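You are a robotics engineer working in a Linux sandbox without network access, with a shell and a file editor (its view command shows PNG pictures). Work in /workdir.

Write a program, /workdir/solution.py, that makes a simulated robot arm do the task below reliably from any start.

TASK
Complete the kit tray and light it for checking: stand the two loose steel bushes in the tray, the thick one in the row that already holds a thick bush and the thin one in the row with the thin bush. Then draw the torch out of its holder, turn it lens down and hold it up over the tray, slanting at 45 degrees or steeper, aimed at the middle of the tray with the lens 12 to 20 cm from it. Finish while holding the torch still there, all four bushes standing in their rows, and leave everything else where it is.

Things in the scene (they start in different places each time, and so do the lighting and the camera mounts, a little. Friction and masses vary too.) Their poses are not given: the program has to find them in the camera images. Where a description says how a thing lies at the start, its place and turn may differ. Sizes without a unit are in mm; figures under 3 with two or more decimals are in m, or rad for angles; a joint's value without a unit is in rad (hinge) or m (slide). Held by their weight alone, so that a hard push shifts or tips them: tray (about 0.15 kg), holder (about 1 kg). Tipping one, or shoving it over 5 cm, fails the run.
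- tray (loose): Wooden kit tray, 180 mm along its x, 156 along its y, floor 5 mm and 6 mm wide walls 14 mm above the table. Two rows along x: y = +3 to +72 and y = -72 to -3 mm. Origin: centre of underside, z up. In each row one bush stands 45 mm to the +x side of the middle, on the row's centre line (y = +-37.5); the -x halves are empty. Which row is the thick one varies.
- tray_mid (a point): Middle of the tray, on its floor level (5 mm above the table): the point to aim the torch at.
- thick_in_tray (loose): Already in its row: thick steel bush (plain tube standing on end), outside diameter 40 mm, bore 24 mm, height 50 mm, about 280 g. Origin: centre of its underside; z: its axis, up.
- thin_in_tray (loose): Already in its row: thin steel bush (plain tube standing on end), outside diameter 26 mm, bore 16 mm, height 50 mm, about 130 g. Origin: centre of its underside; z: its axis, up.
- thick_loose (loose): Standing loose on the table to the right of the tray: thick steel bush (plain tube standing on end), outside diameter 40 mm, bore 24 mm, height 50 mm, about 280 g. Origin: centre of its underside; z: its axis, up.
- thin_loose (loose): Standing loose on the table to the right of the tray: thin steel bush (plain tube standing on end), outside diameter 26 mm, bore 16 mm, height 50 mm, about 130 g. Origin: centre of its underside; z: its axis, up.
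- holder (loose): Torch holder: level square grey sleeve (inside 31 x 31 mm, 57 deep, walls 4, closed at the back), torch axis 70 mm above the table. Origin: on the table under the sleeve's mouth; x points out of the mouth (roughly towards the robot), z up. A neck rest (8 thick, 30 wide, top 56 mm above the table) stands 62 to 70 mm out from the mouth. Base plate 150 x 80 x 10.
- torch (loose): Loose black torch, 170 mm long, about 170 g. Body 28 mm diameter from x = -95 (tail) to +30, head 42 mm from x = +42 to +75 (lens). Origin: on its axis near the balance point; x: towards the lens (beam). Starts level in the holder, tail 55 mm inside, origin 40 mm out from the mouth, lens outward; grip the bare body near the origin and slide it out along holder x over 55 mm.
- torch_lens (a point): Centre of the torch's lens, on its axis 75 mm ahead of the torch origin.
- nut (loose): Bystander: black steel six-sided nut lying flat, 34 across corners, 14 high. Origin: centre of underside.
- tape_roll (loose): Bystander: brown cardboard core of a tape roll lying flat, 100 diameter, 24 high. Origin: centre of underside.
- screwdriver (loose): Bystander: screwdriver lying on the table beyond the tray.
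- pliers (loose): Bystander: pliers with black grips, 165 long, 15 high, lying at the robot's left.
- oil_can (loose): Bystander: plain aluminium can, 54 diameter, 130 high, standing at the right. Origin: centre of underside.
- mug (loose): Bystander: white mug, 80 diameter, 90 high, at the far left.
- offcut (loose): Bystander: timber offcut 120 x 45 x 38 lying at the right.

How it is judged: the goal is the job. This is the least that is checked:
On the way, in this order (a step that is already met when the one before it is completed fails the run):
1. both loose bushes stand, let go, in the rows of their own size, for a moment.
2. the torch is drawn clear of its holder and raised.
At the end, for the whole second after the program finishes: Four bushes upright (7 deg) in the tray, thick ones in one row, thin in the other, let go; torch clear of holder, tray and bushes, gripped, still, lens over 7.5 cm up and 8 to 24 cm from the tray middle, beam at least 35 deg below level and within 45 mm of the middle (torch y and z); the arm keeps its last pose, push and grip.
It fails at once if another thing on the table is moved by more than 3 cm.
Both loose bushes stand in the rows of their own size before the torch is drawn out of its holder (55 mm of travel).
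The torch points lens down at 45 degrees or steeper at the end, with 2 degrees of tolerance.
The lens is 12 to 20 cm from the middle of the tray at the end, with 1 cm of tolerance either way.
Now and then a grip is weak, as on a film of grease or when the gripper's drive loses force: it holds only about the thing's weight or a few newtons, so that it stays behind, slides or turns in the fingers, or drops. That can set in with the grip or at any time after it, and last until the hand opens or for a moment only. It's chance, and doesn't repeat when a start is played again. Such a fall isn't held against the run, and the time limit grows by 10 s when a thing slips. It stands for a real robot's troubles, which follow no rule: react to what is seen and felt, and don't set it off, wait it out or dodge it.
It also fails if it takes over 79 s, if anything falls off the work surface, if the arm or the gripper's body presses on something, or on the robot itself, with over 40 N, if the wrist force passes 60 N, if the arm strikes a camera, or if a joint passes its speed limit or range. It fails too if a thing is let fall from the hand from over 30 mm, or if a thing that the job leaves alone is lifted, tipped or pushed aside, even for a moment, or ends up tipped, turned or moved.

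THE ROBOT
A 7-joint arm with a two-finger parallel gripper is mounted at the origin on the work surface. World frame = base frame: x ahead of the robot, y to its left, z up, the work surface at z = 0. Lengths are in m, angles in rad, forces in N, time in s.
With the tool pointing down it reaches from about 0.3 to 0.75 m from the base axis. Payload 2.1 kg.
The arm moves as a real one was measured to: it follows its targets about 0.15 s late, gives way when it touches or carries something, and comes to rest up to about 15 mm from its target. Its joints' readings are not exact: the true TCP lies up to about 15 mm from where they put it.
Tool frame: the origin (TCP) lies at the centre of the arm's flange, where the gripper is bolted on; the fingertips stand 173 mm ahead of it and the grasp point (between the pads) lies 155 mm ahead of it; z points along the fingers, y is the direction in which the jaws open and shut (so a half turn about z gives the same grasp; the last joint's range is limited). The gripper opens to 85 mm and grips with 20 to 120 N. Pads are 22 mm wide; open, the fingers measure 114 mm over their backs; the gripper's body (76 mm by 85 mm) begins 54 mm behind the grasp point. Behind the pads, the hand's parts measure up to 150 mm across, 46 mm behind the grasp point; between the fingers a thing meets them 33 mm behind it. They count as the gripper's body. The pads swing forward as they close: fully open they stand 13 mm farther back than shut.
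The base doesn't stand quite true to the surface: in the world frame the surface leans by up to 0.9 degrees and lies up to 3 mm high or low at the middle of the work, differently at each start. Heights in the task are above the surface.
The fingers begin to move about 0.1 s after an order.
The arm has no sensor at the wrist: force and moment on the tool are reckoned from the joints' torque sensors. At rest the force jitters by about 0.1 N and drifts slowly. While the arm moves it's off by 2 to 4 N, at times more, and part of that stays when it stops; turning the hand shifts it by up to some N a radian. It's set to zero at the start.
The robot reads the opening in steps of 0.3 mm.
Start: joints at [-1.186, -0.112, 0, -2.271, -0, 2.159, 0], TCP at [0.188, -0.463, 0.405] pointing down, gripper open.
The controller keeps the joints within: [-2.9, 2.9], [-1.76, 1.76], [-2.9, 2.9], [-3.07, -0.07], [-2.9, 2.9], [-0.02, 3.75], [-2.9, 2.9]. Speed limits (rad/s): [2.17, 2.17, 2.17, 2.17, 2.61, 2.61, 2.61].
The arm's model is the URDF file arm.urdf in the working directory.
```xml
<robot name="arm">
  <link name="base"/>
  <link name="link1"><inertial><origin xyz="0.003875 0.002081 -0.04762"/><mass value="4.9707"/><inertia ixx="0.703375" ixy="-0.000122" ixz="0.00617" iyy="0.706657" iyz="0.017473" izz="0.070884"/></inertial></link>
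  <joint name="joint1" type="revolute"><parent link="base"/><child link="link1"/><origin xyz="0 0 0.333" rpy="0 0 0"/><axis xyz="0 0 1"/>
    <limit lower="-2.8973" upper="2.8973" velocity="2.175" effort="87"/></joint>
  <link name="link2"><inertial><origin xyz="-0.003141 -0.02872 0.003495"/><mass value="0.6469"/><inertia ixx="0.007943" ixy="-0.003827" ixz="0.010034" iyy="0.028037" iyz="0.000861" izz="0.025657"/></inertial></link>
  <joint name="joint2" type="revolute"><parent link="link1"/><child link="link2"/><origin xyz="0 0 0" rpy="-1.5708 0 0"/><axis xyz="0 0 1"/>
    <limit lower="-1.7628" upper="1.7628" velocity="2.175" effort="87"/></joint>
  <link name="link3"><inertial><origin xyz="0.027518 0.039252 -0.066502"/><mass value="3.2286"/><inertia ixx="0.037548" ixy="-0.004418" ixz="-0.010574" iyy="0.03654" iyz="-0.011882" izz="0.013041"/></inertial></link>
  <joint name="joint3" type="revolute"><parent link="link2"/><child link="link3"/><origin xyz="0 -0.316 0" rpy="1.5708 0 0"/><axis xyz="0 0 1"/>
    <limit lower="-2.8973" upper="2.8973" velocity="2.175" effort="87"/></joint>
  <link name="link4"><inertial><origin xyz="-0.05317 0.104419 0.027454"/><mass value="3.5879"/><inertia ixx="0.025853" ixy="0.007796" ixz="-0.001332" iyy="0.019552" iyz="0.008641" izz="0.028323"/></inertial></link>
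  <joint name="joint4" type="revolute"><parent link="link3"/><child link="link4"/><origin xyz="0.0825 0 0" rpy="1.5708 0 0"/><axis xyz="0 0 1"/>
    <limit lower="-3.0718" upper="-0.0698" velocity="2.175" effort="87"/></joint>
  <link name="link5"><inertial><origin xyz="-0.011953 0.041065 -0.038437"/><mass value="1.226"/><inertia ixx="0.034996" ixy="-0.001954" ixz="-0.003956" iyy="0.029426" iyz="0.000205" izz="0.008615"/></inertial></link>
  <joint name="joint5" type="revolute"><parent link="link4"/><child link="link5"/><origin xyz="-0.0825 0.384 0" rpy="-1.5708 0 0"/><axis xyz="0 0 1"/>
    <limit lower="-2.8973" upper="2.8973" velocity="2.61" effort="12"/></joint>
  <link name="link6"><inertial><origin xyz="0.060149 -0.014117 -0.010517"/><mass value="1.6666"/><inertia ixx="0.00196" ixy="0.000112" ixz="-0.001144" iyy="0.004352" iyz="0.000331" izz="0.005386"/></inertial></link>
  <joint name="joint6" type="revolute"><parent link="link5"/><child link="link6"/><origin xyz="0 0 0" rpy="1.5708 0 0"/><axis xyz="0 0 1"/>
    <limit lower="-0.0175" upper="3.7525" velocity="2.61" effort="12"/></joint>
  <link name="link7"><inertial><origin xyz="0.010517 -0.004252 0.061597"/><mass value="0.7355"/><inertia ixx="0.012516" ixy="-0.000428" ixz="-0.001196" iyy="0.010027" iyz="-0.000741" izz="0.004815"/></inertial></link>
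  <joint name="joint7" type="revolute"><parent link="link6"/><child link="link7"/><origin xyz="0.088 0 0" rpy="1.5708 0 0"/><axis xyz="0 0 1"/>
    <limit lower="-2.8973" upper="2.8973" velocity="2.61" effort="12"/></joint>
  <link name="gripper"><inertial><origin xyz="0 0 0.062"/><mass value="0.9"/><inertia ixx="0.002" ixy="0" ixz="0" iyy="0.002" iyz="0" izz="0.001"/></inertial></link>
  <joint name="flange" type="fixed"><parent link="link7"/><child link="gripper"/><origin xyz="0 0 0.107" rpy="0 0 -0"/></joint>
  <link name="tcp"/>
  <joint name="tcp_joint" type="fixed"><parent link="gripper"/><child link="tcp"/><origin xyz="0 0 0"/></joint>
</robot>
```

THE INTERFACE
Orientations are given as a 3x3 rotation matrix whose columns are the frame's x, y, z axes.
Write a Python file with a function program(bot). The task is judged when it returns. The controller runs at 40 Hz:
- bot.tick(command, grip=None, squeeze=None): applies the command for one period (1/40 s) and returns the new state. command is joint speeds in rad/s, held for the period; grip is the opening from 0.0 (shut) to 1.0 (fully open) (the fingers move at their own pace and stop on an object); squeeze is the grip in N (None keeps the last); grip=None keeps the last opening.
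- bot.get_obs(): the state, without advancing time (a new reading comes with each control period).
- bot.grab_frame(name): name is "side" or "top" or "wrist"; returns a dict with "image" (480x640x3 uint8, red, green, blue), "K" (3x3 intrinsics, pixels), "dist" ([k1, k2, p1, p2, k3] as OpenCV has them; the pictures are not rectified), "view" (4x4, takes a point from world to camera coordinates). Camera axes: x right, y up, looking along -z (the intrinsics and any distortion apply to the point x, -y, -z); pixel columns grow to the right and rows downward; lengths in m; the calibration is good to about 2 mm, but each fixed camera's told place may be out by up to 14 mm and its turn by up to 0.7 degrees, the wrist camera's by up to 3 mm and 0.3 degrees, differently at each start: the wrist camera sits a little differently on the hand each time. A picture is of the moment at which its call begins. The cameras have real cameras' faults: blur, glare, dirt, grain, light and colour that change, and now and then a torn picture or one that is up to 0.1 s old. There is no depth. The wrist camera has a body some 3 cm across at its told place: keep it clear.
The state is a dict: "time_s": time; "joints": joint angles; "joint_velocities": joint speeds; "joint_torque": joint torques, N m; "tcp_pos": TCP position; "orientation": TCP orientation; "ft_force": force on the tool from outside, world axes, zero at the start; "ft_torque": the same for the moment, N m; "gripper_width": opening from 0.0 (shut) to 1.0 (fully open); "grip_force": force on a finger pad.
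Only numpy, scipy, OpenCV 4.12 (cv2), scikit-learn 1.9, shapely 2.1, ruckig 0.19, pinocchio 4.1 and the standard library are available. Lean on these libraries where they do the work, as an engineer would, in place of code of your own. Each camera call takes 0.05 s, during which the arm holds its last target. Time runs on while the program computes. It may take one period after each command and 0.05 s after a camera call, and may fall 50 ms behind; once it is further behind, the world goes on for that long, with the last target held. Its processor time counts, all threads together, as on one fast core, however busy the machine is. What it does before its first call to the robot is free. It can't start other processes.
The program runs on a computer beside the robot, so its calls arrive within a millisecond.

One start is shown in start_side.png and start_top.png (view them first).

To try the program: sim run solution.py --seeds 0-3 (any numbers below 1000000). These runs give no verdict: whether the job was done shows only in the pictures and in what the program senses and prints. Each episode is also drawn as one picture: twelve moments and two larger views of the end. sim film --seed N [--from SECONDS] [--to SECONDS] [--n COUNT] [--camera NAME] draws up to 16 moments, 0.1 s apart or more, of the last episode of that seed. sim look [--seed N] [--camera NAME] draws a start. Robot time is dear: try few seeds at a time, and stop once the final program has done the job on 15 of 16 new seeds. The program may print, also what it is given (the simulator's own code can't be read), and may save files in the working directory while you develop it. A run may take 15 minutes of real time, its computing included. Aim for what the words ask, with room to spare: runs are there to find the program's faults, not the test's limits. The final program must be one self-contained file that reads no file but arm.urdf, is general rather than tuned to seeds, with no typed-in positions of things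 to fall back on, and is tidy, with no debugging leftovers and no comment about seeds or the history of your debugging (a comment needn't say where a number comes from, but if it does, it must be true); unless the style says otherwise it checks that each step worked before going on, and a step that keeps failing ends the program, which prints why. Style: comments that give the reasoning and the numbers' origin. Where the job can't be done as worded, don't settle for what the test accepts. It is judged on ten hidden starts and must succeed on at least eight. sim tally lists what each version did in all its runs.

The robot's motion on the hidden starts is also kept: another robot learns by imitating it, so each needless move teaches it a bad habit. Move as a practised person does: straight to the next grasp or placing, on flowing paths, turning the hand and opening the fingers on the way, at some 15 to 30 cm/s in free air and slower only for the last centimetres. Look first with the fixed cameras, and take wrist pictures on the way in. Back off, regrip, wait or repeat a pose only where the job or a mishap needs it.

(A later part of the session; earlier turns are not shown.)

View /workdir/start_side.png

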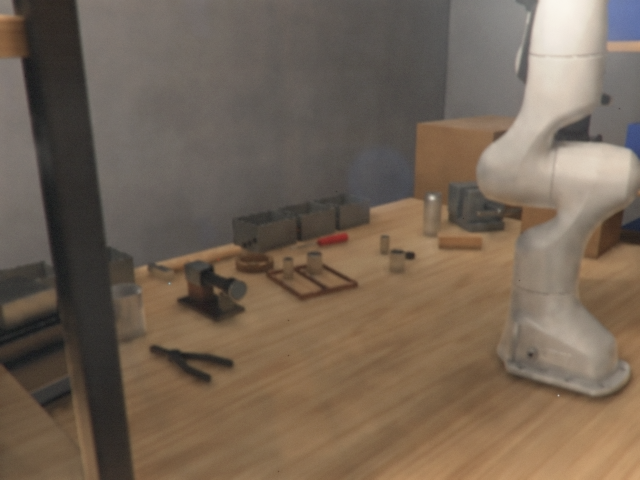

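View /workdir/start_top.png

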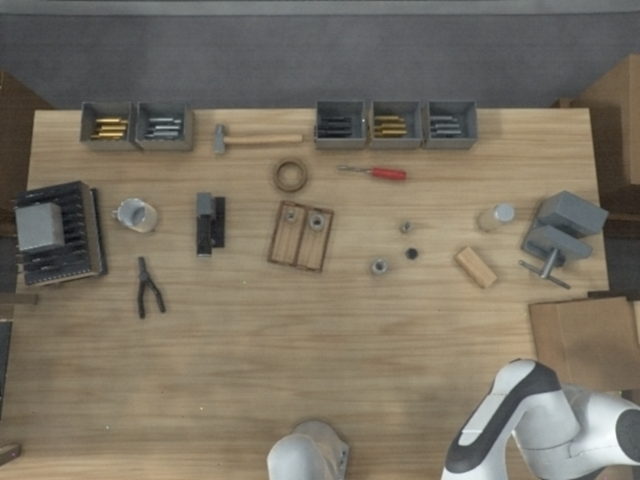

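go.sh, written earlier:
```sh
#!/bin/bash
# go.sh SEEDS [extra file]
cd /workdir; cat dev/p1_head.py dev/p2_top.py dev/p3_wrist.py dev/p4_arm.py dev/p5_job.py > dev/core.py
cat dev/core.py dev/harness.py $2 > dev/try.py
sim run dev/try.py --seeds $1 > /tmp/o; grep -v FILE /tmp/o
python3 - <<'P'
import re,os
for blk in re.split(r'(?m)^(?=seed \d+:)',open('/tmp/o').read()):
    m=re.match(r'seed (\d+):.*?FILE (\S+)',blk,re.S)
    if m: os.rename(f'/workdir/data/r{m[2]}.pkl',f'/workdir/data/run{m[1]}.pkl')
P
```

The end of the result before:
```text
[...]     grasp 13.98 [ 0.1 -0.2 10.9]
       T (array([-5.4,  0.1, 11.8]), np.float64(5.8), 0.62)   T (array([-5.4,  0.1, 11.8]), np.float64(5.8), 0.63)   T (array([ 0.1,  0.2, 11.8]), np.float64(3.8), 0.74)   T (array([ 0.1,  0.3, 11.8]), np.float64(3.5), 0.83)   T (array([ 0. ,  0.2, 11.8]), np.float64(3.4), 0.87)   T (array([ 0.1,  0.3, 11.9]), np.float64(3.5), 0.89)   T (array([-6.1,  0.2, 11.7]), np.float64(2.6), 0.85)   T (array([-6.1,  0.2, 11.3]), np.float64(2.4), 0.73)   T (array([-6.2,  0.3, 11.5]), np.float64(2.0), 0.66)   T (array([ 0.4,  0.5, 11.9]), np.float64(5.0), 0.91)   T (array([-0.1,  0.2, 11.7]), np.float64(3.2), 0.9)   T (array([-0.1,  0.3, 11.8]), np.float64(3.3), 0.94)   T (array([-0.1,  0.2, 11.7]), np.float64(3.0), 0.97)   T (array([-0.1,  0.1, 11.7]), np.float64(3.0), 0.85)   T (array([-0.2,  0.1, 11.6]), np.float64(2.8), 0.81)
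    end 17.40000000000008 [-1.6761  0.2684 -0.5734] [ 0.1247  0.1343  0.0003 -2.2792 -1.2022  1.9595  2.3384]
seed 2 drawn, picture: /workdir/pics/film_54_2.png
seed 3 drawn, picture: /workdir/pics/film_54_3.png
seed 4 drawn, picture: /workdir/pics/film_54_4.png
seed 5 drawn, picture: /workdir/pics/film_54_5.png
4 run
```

```bash
cd /workdir/dev; wc -l p*.py; cat p1_head.py p2_top.py
```

```bash
cd /workdir/dev; cat p3_wrist.py p4_arm.py
```

```bash
cd /workdir/dev; cat p5_job.py
```

```bash
cd /workdir/dev; cat go.sh harness.py show.py c.py rep.py; ls; ls ../pics | tail; sim tally
```

```text
  120 p1_head.py
  215 p2_top.py
  239 p3_wrist.py
  196 p4_arm.py
  385 p5_job.py
    7 probe0.py
   46 probe1.py
 1208 total
"""Complete the kit tray with the two loose bushes, then light it with the torch.

The top camera gives the layout, good to a centimetre or two. On the way in to each thing the
wrist camera fits that thing's edges, which puts it in the arm's own slightly wrong frame, and
the goal is corrected in flight. Moves are overlapping smooth strokes, so the hand stops only to
grip or let go. Lengths are in m, angles in rad; things' sizes are those of the task description.
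"""
from collections import deque, namedtuple
from copy import copy
from functools import partial
from itertools import permutations

import cv2
import numpy as np
import pinocchio as pin
import ruckig
import shapely

MM = 1e-3
DEG = np.pi / 180
DT = 1 / 40

Bush = namedtuple("Bush", "name radius bore mass")
THICK = Bush("thick", 20 * MM, 12 * MM, 0.28)
THIN = Bush("thin", 13 * MM, 8 * MM, 0.13)
BUSH_HEIGHT = 50 * MM
TRAY_FLOOR, TRAY_WALL = 5 * MM, 14 * MM
SLOT_X, ROW_Y = 45 * MM, 37.5 * MM
TORCH_IN_HOLDER = np.array([40, 0, 70]) * MM
TORCH_LENS, TORCH_RADIUS, TORCH_MASS = 75 * MM, 14 * MM, 0.17
GRASP_POINT, FINGERTIP, MAX_OPENING = 155 * MM, 18 * MM, 85 * MM
SQUEEZE = 60.0


class Failure(Exception):
    """A step that cannot be done; the text says why."""


class Slip(Exception):
    """The grip is not holding the thing as it should."""


def rot_z(a):
    return pin.rpy.rpyToMatrix(0.0, 0.0, float(a))


def wrap(a, period=2 * np.pi):
    return (a + period / 2) % period - period / 2


def placed(pose, points):
    """World positions of points given in the frame of a thing at pose = (x, y, z, yaw)."""
    return np.asarray(points) @ rot_z(pose[3]).T + pose[:3]


def box(x0, x1, y0, y1, z0, z1):
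    """Corners of a box given in mm."""
    return np.array([[x, y, z] for x in (x0, x1) for y in (y0, y1) for z in (z0, z1)]) * MM


def disc(radius, z, n=24):
    a = np.arange(n) * 2 * np.pi / n
    return np.c_[radius * np.cos(a), radius * np.sin(a), np.full(n, z)]


def post(radius, height):
    return np.r_[disc(radius, 0), disc(radius, height)]


def rod(radius, x0, x1, z):
    """A cylinder lying along x with its axis at height z."""
    return np.r_[disc(radius, x0), disc(radius, x1)][:, [2, 0, 1]] + [0, 0, z]


# ---------------------------------------------------------------- pictures

class Picture:
    """A frame as three tones: log brightness, blueness log(B / R) and redness log(R B / G^2).

    Logs turn the changing light into a mere offset. The colour tones hardly show shadows:
    blueness tells steel from wood, redness one wood from another. Both are scaled up to about
    the contrast of the brightness.
    """
    LOG = np.log(np.arange(256, dtype=np.float32) + 10)     # + 10 tames the grain in the dark
    MIX = np.array([[0.3, 0.5, 0.2], [-2, 0, 2], [2, -4, 2]], np.float32)

    def __init__(self, frame):
        self.K, self.dist, self.view = frame["K"], frame["dist"], frame["view"]
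        self.eye = np.linalg.inv(self.view)[:3, 3]
        self.tones = cv2.transform(cv2.LUT(frame["image"], self.LOG), self.MIX)

    def pixels(self, points):
        c = points @ self.view[:3, :3].T + self.view[:3, 3]
        depth = np.maximum(-c[..., 2], 0.01)
        x, y = c[..., 0] / depth, -c[..., 1] / depth
        k1, k2, p1, p2, k3 = self.dist
        r = x * x + y * y
        s = 1 + r * (k1 + r * (k2 + r * k3))
        u = x * s + 2 * p1 * x * y + p2 * (r + 2 * x * x)
        v = y * s + 2 * p2 * x * y + p1 * (r + 2 * y * y)
        return np.stack([self.K[0, 0] * u + self.K[0, 2], self.K[1, 1] * v + self.K[1, 2]], -1)

    def blank(self, mask, points):
        corners = np.clip(self.pixels(points), -2000, 2000).astype(np.int32)
        cv2.fillConvexPoly(mask, cv2.convexHull(corners), 0)

    def without(self, things, margin):
        """A mask that is 0 within `margin` pixels of the things and 1 elsewhere."""
        mask = np.ones(self.tones.shape[:2], np.uint8)
        for thing in things:
            for points, _ in thing.look.parts:
                self.blank(mask, placed(thing.pose, points))
        return cv2.erode(mask, None, iterations=margin)


def sample(image, pixels):
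    return cv2.remap(image, pixels.astype(np.float32), None, cv2.INTER_LINEAR,
                     borderMode=cv2.BORDER_REPLICATE)


# ---------------------------------------------------------------- the layout, from the top camera

# A thing's look: the height of its telling face, and convex parts painted back to front, each
# with its tones against the bench's wood, as typically measured in the top camera's pictures.
Look = namedtuple("Look", "height parts")
BLACK = (-0.75, 0.45, 0.15)


def standing_look(bush):
    return Look(BUSH_HEIGHT, [(post(bush.radius, BUSH_HEIGHT), (-0.25, 0, 0)),
                              (disc(bush.radius, BUSH_HEIGHT), (0, 0.4, 0.15)),
                              (disc(bush.bore, BUSH_HEIGHT), (-0.5, 0.3, 0.1))])


def torch_parts(x, z):
    return [(rod(TORCH_RADIUS, x - 95 * MM, x + 42 * MM, z), BLACK),
            (rod(21 * MM, x + 40 * MM, x + TORCH_LENS, z), BLACK)]


TRAY_LOOK = Look(TRAY_WALL, [(box(-90, 90, -78, 78, 0, 14), (-0.5, -0.35, 0.05)),
                             (box(-84, 84, 3, 72, 14, 14), (-0.1, -0.05, 0.05)),
                             (box(-84, 84, -72, -3, 14, 14), (-0.1, -0.05, 0.05))])
# The sleeve's top: the torch's underside at 56 mm, plus 31 inside, plus the 4 mm wall.
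PLATE, NECK_REST, SLEEVE, SLEEVE_TOP = [(box(-72, 78, -40, 40, 0, 10), BLACK),
                                        (box(62, 70, -15, 15, 10, 56), BLACK),
                                        (box(-61, 0, -19.5, 19.5, 10, 91), (-0.8, 0.25, 0.25)),
                                        (box(-61, 0, -19.5, 19.5, 91, 91), (0, 0.65, 0.15))]
HOLDER_LOOK = Look(0.06, [PLATE, NECK_REST, SLEEVE, *torch_parts(*TORCH_IN_HOLDER[::2]), SLEEVE_TOP])
EMPTY_HOLDER_LOOK = Look(0.06, [PLATE, NECK_REST, SLEEVE])
NUT_LOOK = Look(14 * MM, [(post(16 * MM, 14 * MM), (-0.7, 0.2, 0.05))])
CAN_LOOK = Look(0.13, [(post(27 * MM, 0.13), (-0.15, 0.1, 0)),
                       (disc(27 * MM, 0.13), (0.1, 0.6, 0.15))])
OFFCUT_LOOK = Look(38 * MM, [(box(-60, 60, -22.5, 22.5, 0, 38), (0, -0.15, 0.05))])
# Only the screwdriver's red handle stands high enough to matter; its size is from the pictures.
HANDLE_LOOK = Look(12 * MM, [(rod(12 * MM, -0.045, 0.045, 12 * MM), (-0.4, -0.8, 1.1))])


class Plan:
    """The picture redrawn to scale on the level plane at a look's height."""
    BORDER = 9 * MM         # bare wood round each template

    def __init__(self, picture, look, low, high, step):
        self.picture, self.look, self.step = picture, look, step
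        self.middle = (np.asarray(low) + high) / 2
        reach = max(np.linalg.norm(p[:, :2], axis=1).max() for p, _ in look.parts) + 0.04
        self.corner = np.asarray(low) - reach
        shape = np.ceil((np.asarray(high) + reach - self.corner) / step).astype(int)
        self.xy = self.corner + step * np.indices(shape).transpose(1, 2, 0)
        self.inside = ((self.xy >= low) & (self.xy <= high)).all(-1)
        self.at = picture.pixels(np.dstack([self.xy, np.full(shape, look.height)]))
        self.tones = sample(picture.tones, self.at)
        self.tones -= cv2.mean(self.tones)[:3]

    def template(self, yaw):
        """The look as the camera would see it at the plan's middle, and its origin's cell."""
        eye = self.picture.eye - np.r_[self.middle, 0]
        outlines = []
        for points, _ in self.look.parts:
            ray = points @ rot_z(yaw).T - eye
            outlines.append((eye + ray * (self.look.height - eye[2]) / ray[:, 2:])[:, :2])
        every = np.concatenate(outlines)
        origin = np.ceil((self.BORDER - every.min(0)) / self.step).astype(int)
        size = origin + np.ceil((self.BORDER + every.max(0)) / self.step).astype(int) + 1
        fine = np.zeros((*(4 * size), 3), np.float32)
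        for outline, (_, tone) in zip(outlines, self.look.parts):
            cells = np.rint(4 * (outline / self.step + origin) + 1.5).astype(np.int32)
            cv2.fillConvexPoly(fine, cv2.convexHull(cells[:, ::-1].copy()), tone)
        blurred = cv2.GaussianBlur(fine, (0, 0), 4 * 2 * MM / self.step)
        return cv2.resize(blurred, size[::-1], interpolation=cv2.INTER_AREA), origin

    def scores(self, yaw):
        """Correlation with the look for every cell, damped where the picture is nearly blank."""
        template, (r, c) = self.template(yaw)
        template -= cv2.mean(template)[:3]
        h, w = template.shape[:2]
        product = cv2.matchTemplate(self.tones, template, cv2.TM_CCORR) / (h * w)
        window = dict(ddepth=-1, ksize=(w, h), anchor=(0, 0))
        spread = cv2.sqrBoxFilter(self.tones, **window) - cv2.boxFilter(self.tones, **window) ** 2
        rows, cols = product.shape
        spread = spread[:rows, :cols] @ np.ones(3, np.float32) + 0.08 ** 2
        scores = np.full(self.inside.shape, -1, np.float32)
        scores[r:r + rows, c:c + cols] = product / np.sqrt(spread * (template ** 2).sum() / (h * w))
        return np.where(self.inside, scores, -1)

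    def best(self, yaws):
        found = []
        for yaw in yaws:
            scores = self.scores(yaw)
            cell = np.unravel_index(scores.argmax(), scores.shape)
            found.append((scores[cell], np.r_[self.xy[cell], 0, yaw]))
        return max(found, key=lambda f: f[0])


def refine(picture, look, pose, reach=0.012, turn=0.0):
    """(score, pose) of the best match within `reach` and `turn` of a rough pose."""
    yaws = pose[3] + np.linspace(-turn, turn, 7 if turn else 1)
    return Plan(picture, look, pose[:2] - reach, pose[:2] + reach, 1.5 * MM).best(yaws)


def locate(picture, look, area, yaws, step):
    """(score, pose) of the best match in an area."""
    _, pose = Plan(picture, look, *area, step).best(yaws)
    return refine(picture, look, pose, 0.015, 0.75 * (yaws[1] - yaws[0]) if len(yaws) > 1 else 0)


def spots(picture, look, area, count):
    """Poses of the best few separate matches of a round thing."""
    plan = Plan(picture, look, *area, 2.5 * MM)
    scores, poses = plan.scores(0), []
    for _ in range(count):
        cell = np.unravel_index(scores.argmax(), scores.shape)
        poses.append(np.r_[plan.xy[cell], 0, 0])
        cv2.circle(scores, (int(cell[1]), int(cell[0])), 10, -1, -1)
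    return poses


def locate_offcut(picture, area, others):
    """Wood on wood has little tone of its own, so also ask for contrast on all four sides."""
    plan = Plan(picture, OFFCUT_LOOK, *area, 2.5 * MM)
    rows, cols = plan.inside.shape
    tones = cv2.GaussianBlur(plan.tones, (0, 0), 0.8)
    bare = sample(picture.without(others, 4), plan.at)
    found = []
    for degrees in range(-90, 90, 10):
        turn = cv2.getRotationMatrix2D((cols / 2, rows / 2), -degrees, 1)
        turned = cv2.warpAffine(tones, turn, (cols, rows), borderMode=cv2.BORDER_REPLICATE)
        counted, score = cv2.warpAffine(bare, turn, (cols, rows)), 1
        for axis, half, window in ((0, 24, (16, 1)), (1, 9, (1, 46))):      # in cells
            slope = cv2.blur(cv2.Sobel(turned, -1, axis, 1 - axis), (3, 3))
            side = np.tanh(np.linalg.norm(slope, axis=2) / 0.3) * counted
            side = np.maximum(cv2.blur(side, window) - 0.7 * cv2.blur(side, (25, 25)), 0)
            score = score * np.roll(side, half, axis) * np.roll(side, -half, axis)
        score = cv2.warpAffine(score, turn, (cols, rows), flags=cv2.WARP_INVERSE_MAP)
        score = np.sqrt(score) * (plan.scores(degrees * DEG) + 0.1)
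        cell = np.unravel_index(score.argmax(), score.shape)
        found.append((score[cell], np.r_[plan.xy[cell], 0, degrees * DEG]))
    return max(found, key=lambda f: f[0])[1]


class Thing:
    """Something on the bench, at a pose in the top camera's version of the world."""

    def __init__(self, look, pose):
        self.look, self.pose = look, pose

    def blocks(self):
        """Its parts as (footprint, height)."""
        return [(shapely.MultiPoint(placed(self.pose, points)[:, :2]).convex_hull, points[:, 2].max())
                for points, _ in self.look.parts]


def top_picture(bot):
    """The median of three frames, which drops a torn one and some of the grain."""
    a, b, c = (bot.grab_frame("top") for _ in range(3))
    low, high = np.minimum(a["image"], b["image"]), np.maximum(a["image"], b["image"])
    return Picture(dict(c, image=np.clip(c["image"], low, high)))


def survey(picture):
    """Every thing that matters, by name, and the y of each bush's row in the tray.

    The areas searched are the arm's reach, divided as the task describes the bench.
    """
    def require(name, found, least):
        if found[0] < least:
            raise Failure(f"the top camera does not show the {name} (match {found[0]:.2f})")
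        return found[1]

    def match(bush, pose, reach):
        return refine(picture, standing_look(bush), pose, reach)

    half_turn = np.arange(-90, 90, 7.5) * DEG
    tray = require("tray", locate(picture, TRAY_LOOK, ((0.33, -0.3), (0.72, 0.3)), half_turn, 5 * MM), 0.3)

    # The walls look the same from both ends; the two bushes tell the +x end and the thick row.
    def filled(choice):
        pose, row = choice
        return sum(match(bush, np.r_[placed(pose, (SLOT_X, y, 0)), 0], 5 * MM)[0]
                   for bush, y in ((THICK, row), (THIN, -row)))

    tray, row = max(((tray + (0, 0, 0, turn), y) for turn in (0, np.pi) for y in (ROW_Y, -ROW_Y)),
                    key=filled)
    rows = {THICK: row, THIN: -row}
    things = {"tray": Thing(TRAY_LOOK, tray)}
    for bush, y in rows.items():
        things[bush.name + " in tray"] = Thing(standing_look(bush),
                                               np.r_[placed(tray, (SLOT_X, y, TRAY_FLOOR)), 0])

    left, right = ((0.35, tray[1] + 0.1), (0.78, 0.55)), ((0.28, -0.58), (0.77, tray[1]))
    facing_robot = np.pi + np.arange(-70, 71, 10) * DEG
    things["holder"] = Thing(HOLDER_LOOK, require(
        "holder", locate(picture, HOLDER_LOOK, left, facing_robot, 6 * MM), 0.4))
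    things["can"] = Thing(CAN_LOOK, locate(picture, CAN_LOOK, right, [0], 5 * MM)[1])
    beyond = ((tray[0] + 0.08, -0.45), (0.85, 0.2))
    things["handle"] = Thing(HANDLE_LOOK, locate(picture, HANDLE_LOOK, beyond, half_turn[::2], 6 * MM)[1])

    # The bushes and the nut are alike at this distance, so the three are assigned together.
    taken = shapely.union_all([things[name].blocks()[0][0].buffer(margin) for name, margin
                               in (("tray", 5 * MM), ("can", 15 * MM), ("handle", 0))])
    looks = {THICK.name: standing_look(THICK), THIN.name: standing_look(THIN), "nut": NUT_LOOK}
    candidates = []
    for pose in spots(picture, looks[THIN.name], right, 8) + spots(picture, looks[THICK.name], right, 6):
        if not taken.contains(shapely.Point(pose[:2])):
            taken = taken.union(shapely.Point(pose[:2]).buffer(25 * MM))
            candidates.append([refine(picture, look, pose, 15 * MM) for look in looks.values()])
    if len(candidates) < 3:
        raise Failure("the top camera does not show the loose bushes")
    trio = max(permutations(candidates, 3), key=lambda t: sum(t[i][i][0] for i in range(3)))
    for i, (name, look) in enumerate(looks.items()):
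        things[name] = Thing(look, require(name, trio[i][i], 0.4))
    far_right = (right[0], (0.7, tray[1] - 0.2))
    things["offcut"] = Thing(OFFCUT_LOOK, locate_offcut(picture, far_right, things.values()))
    return things, rows
```

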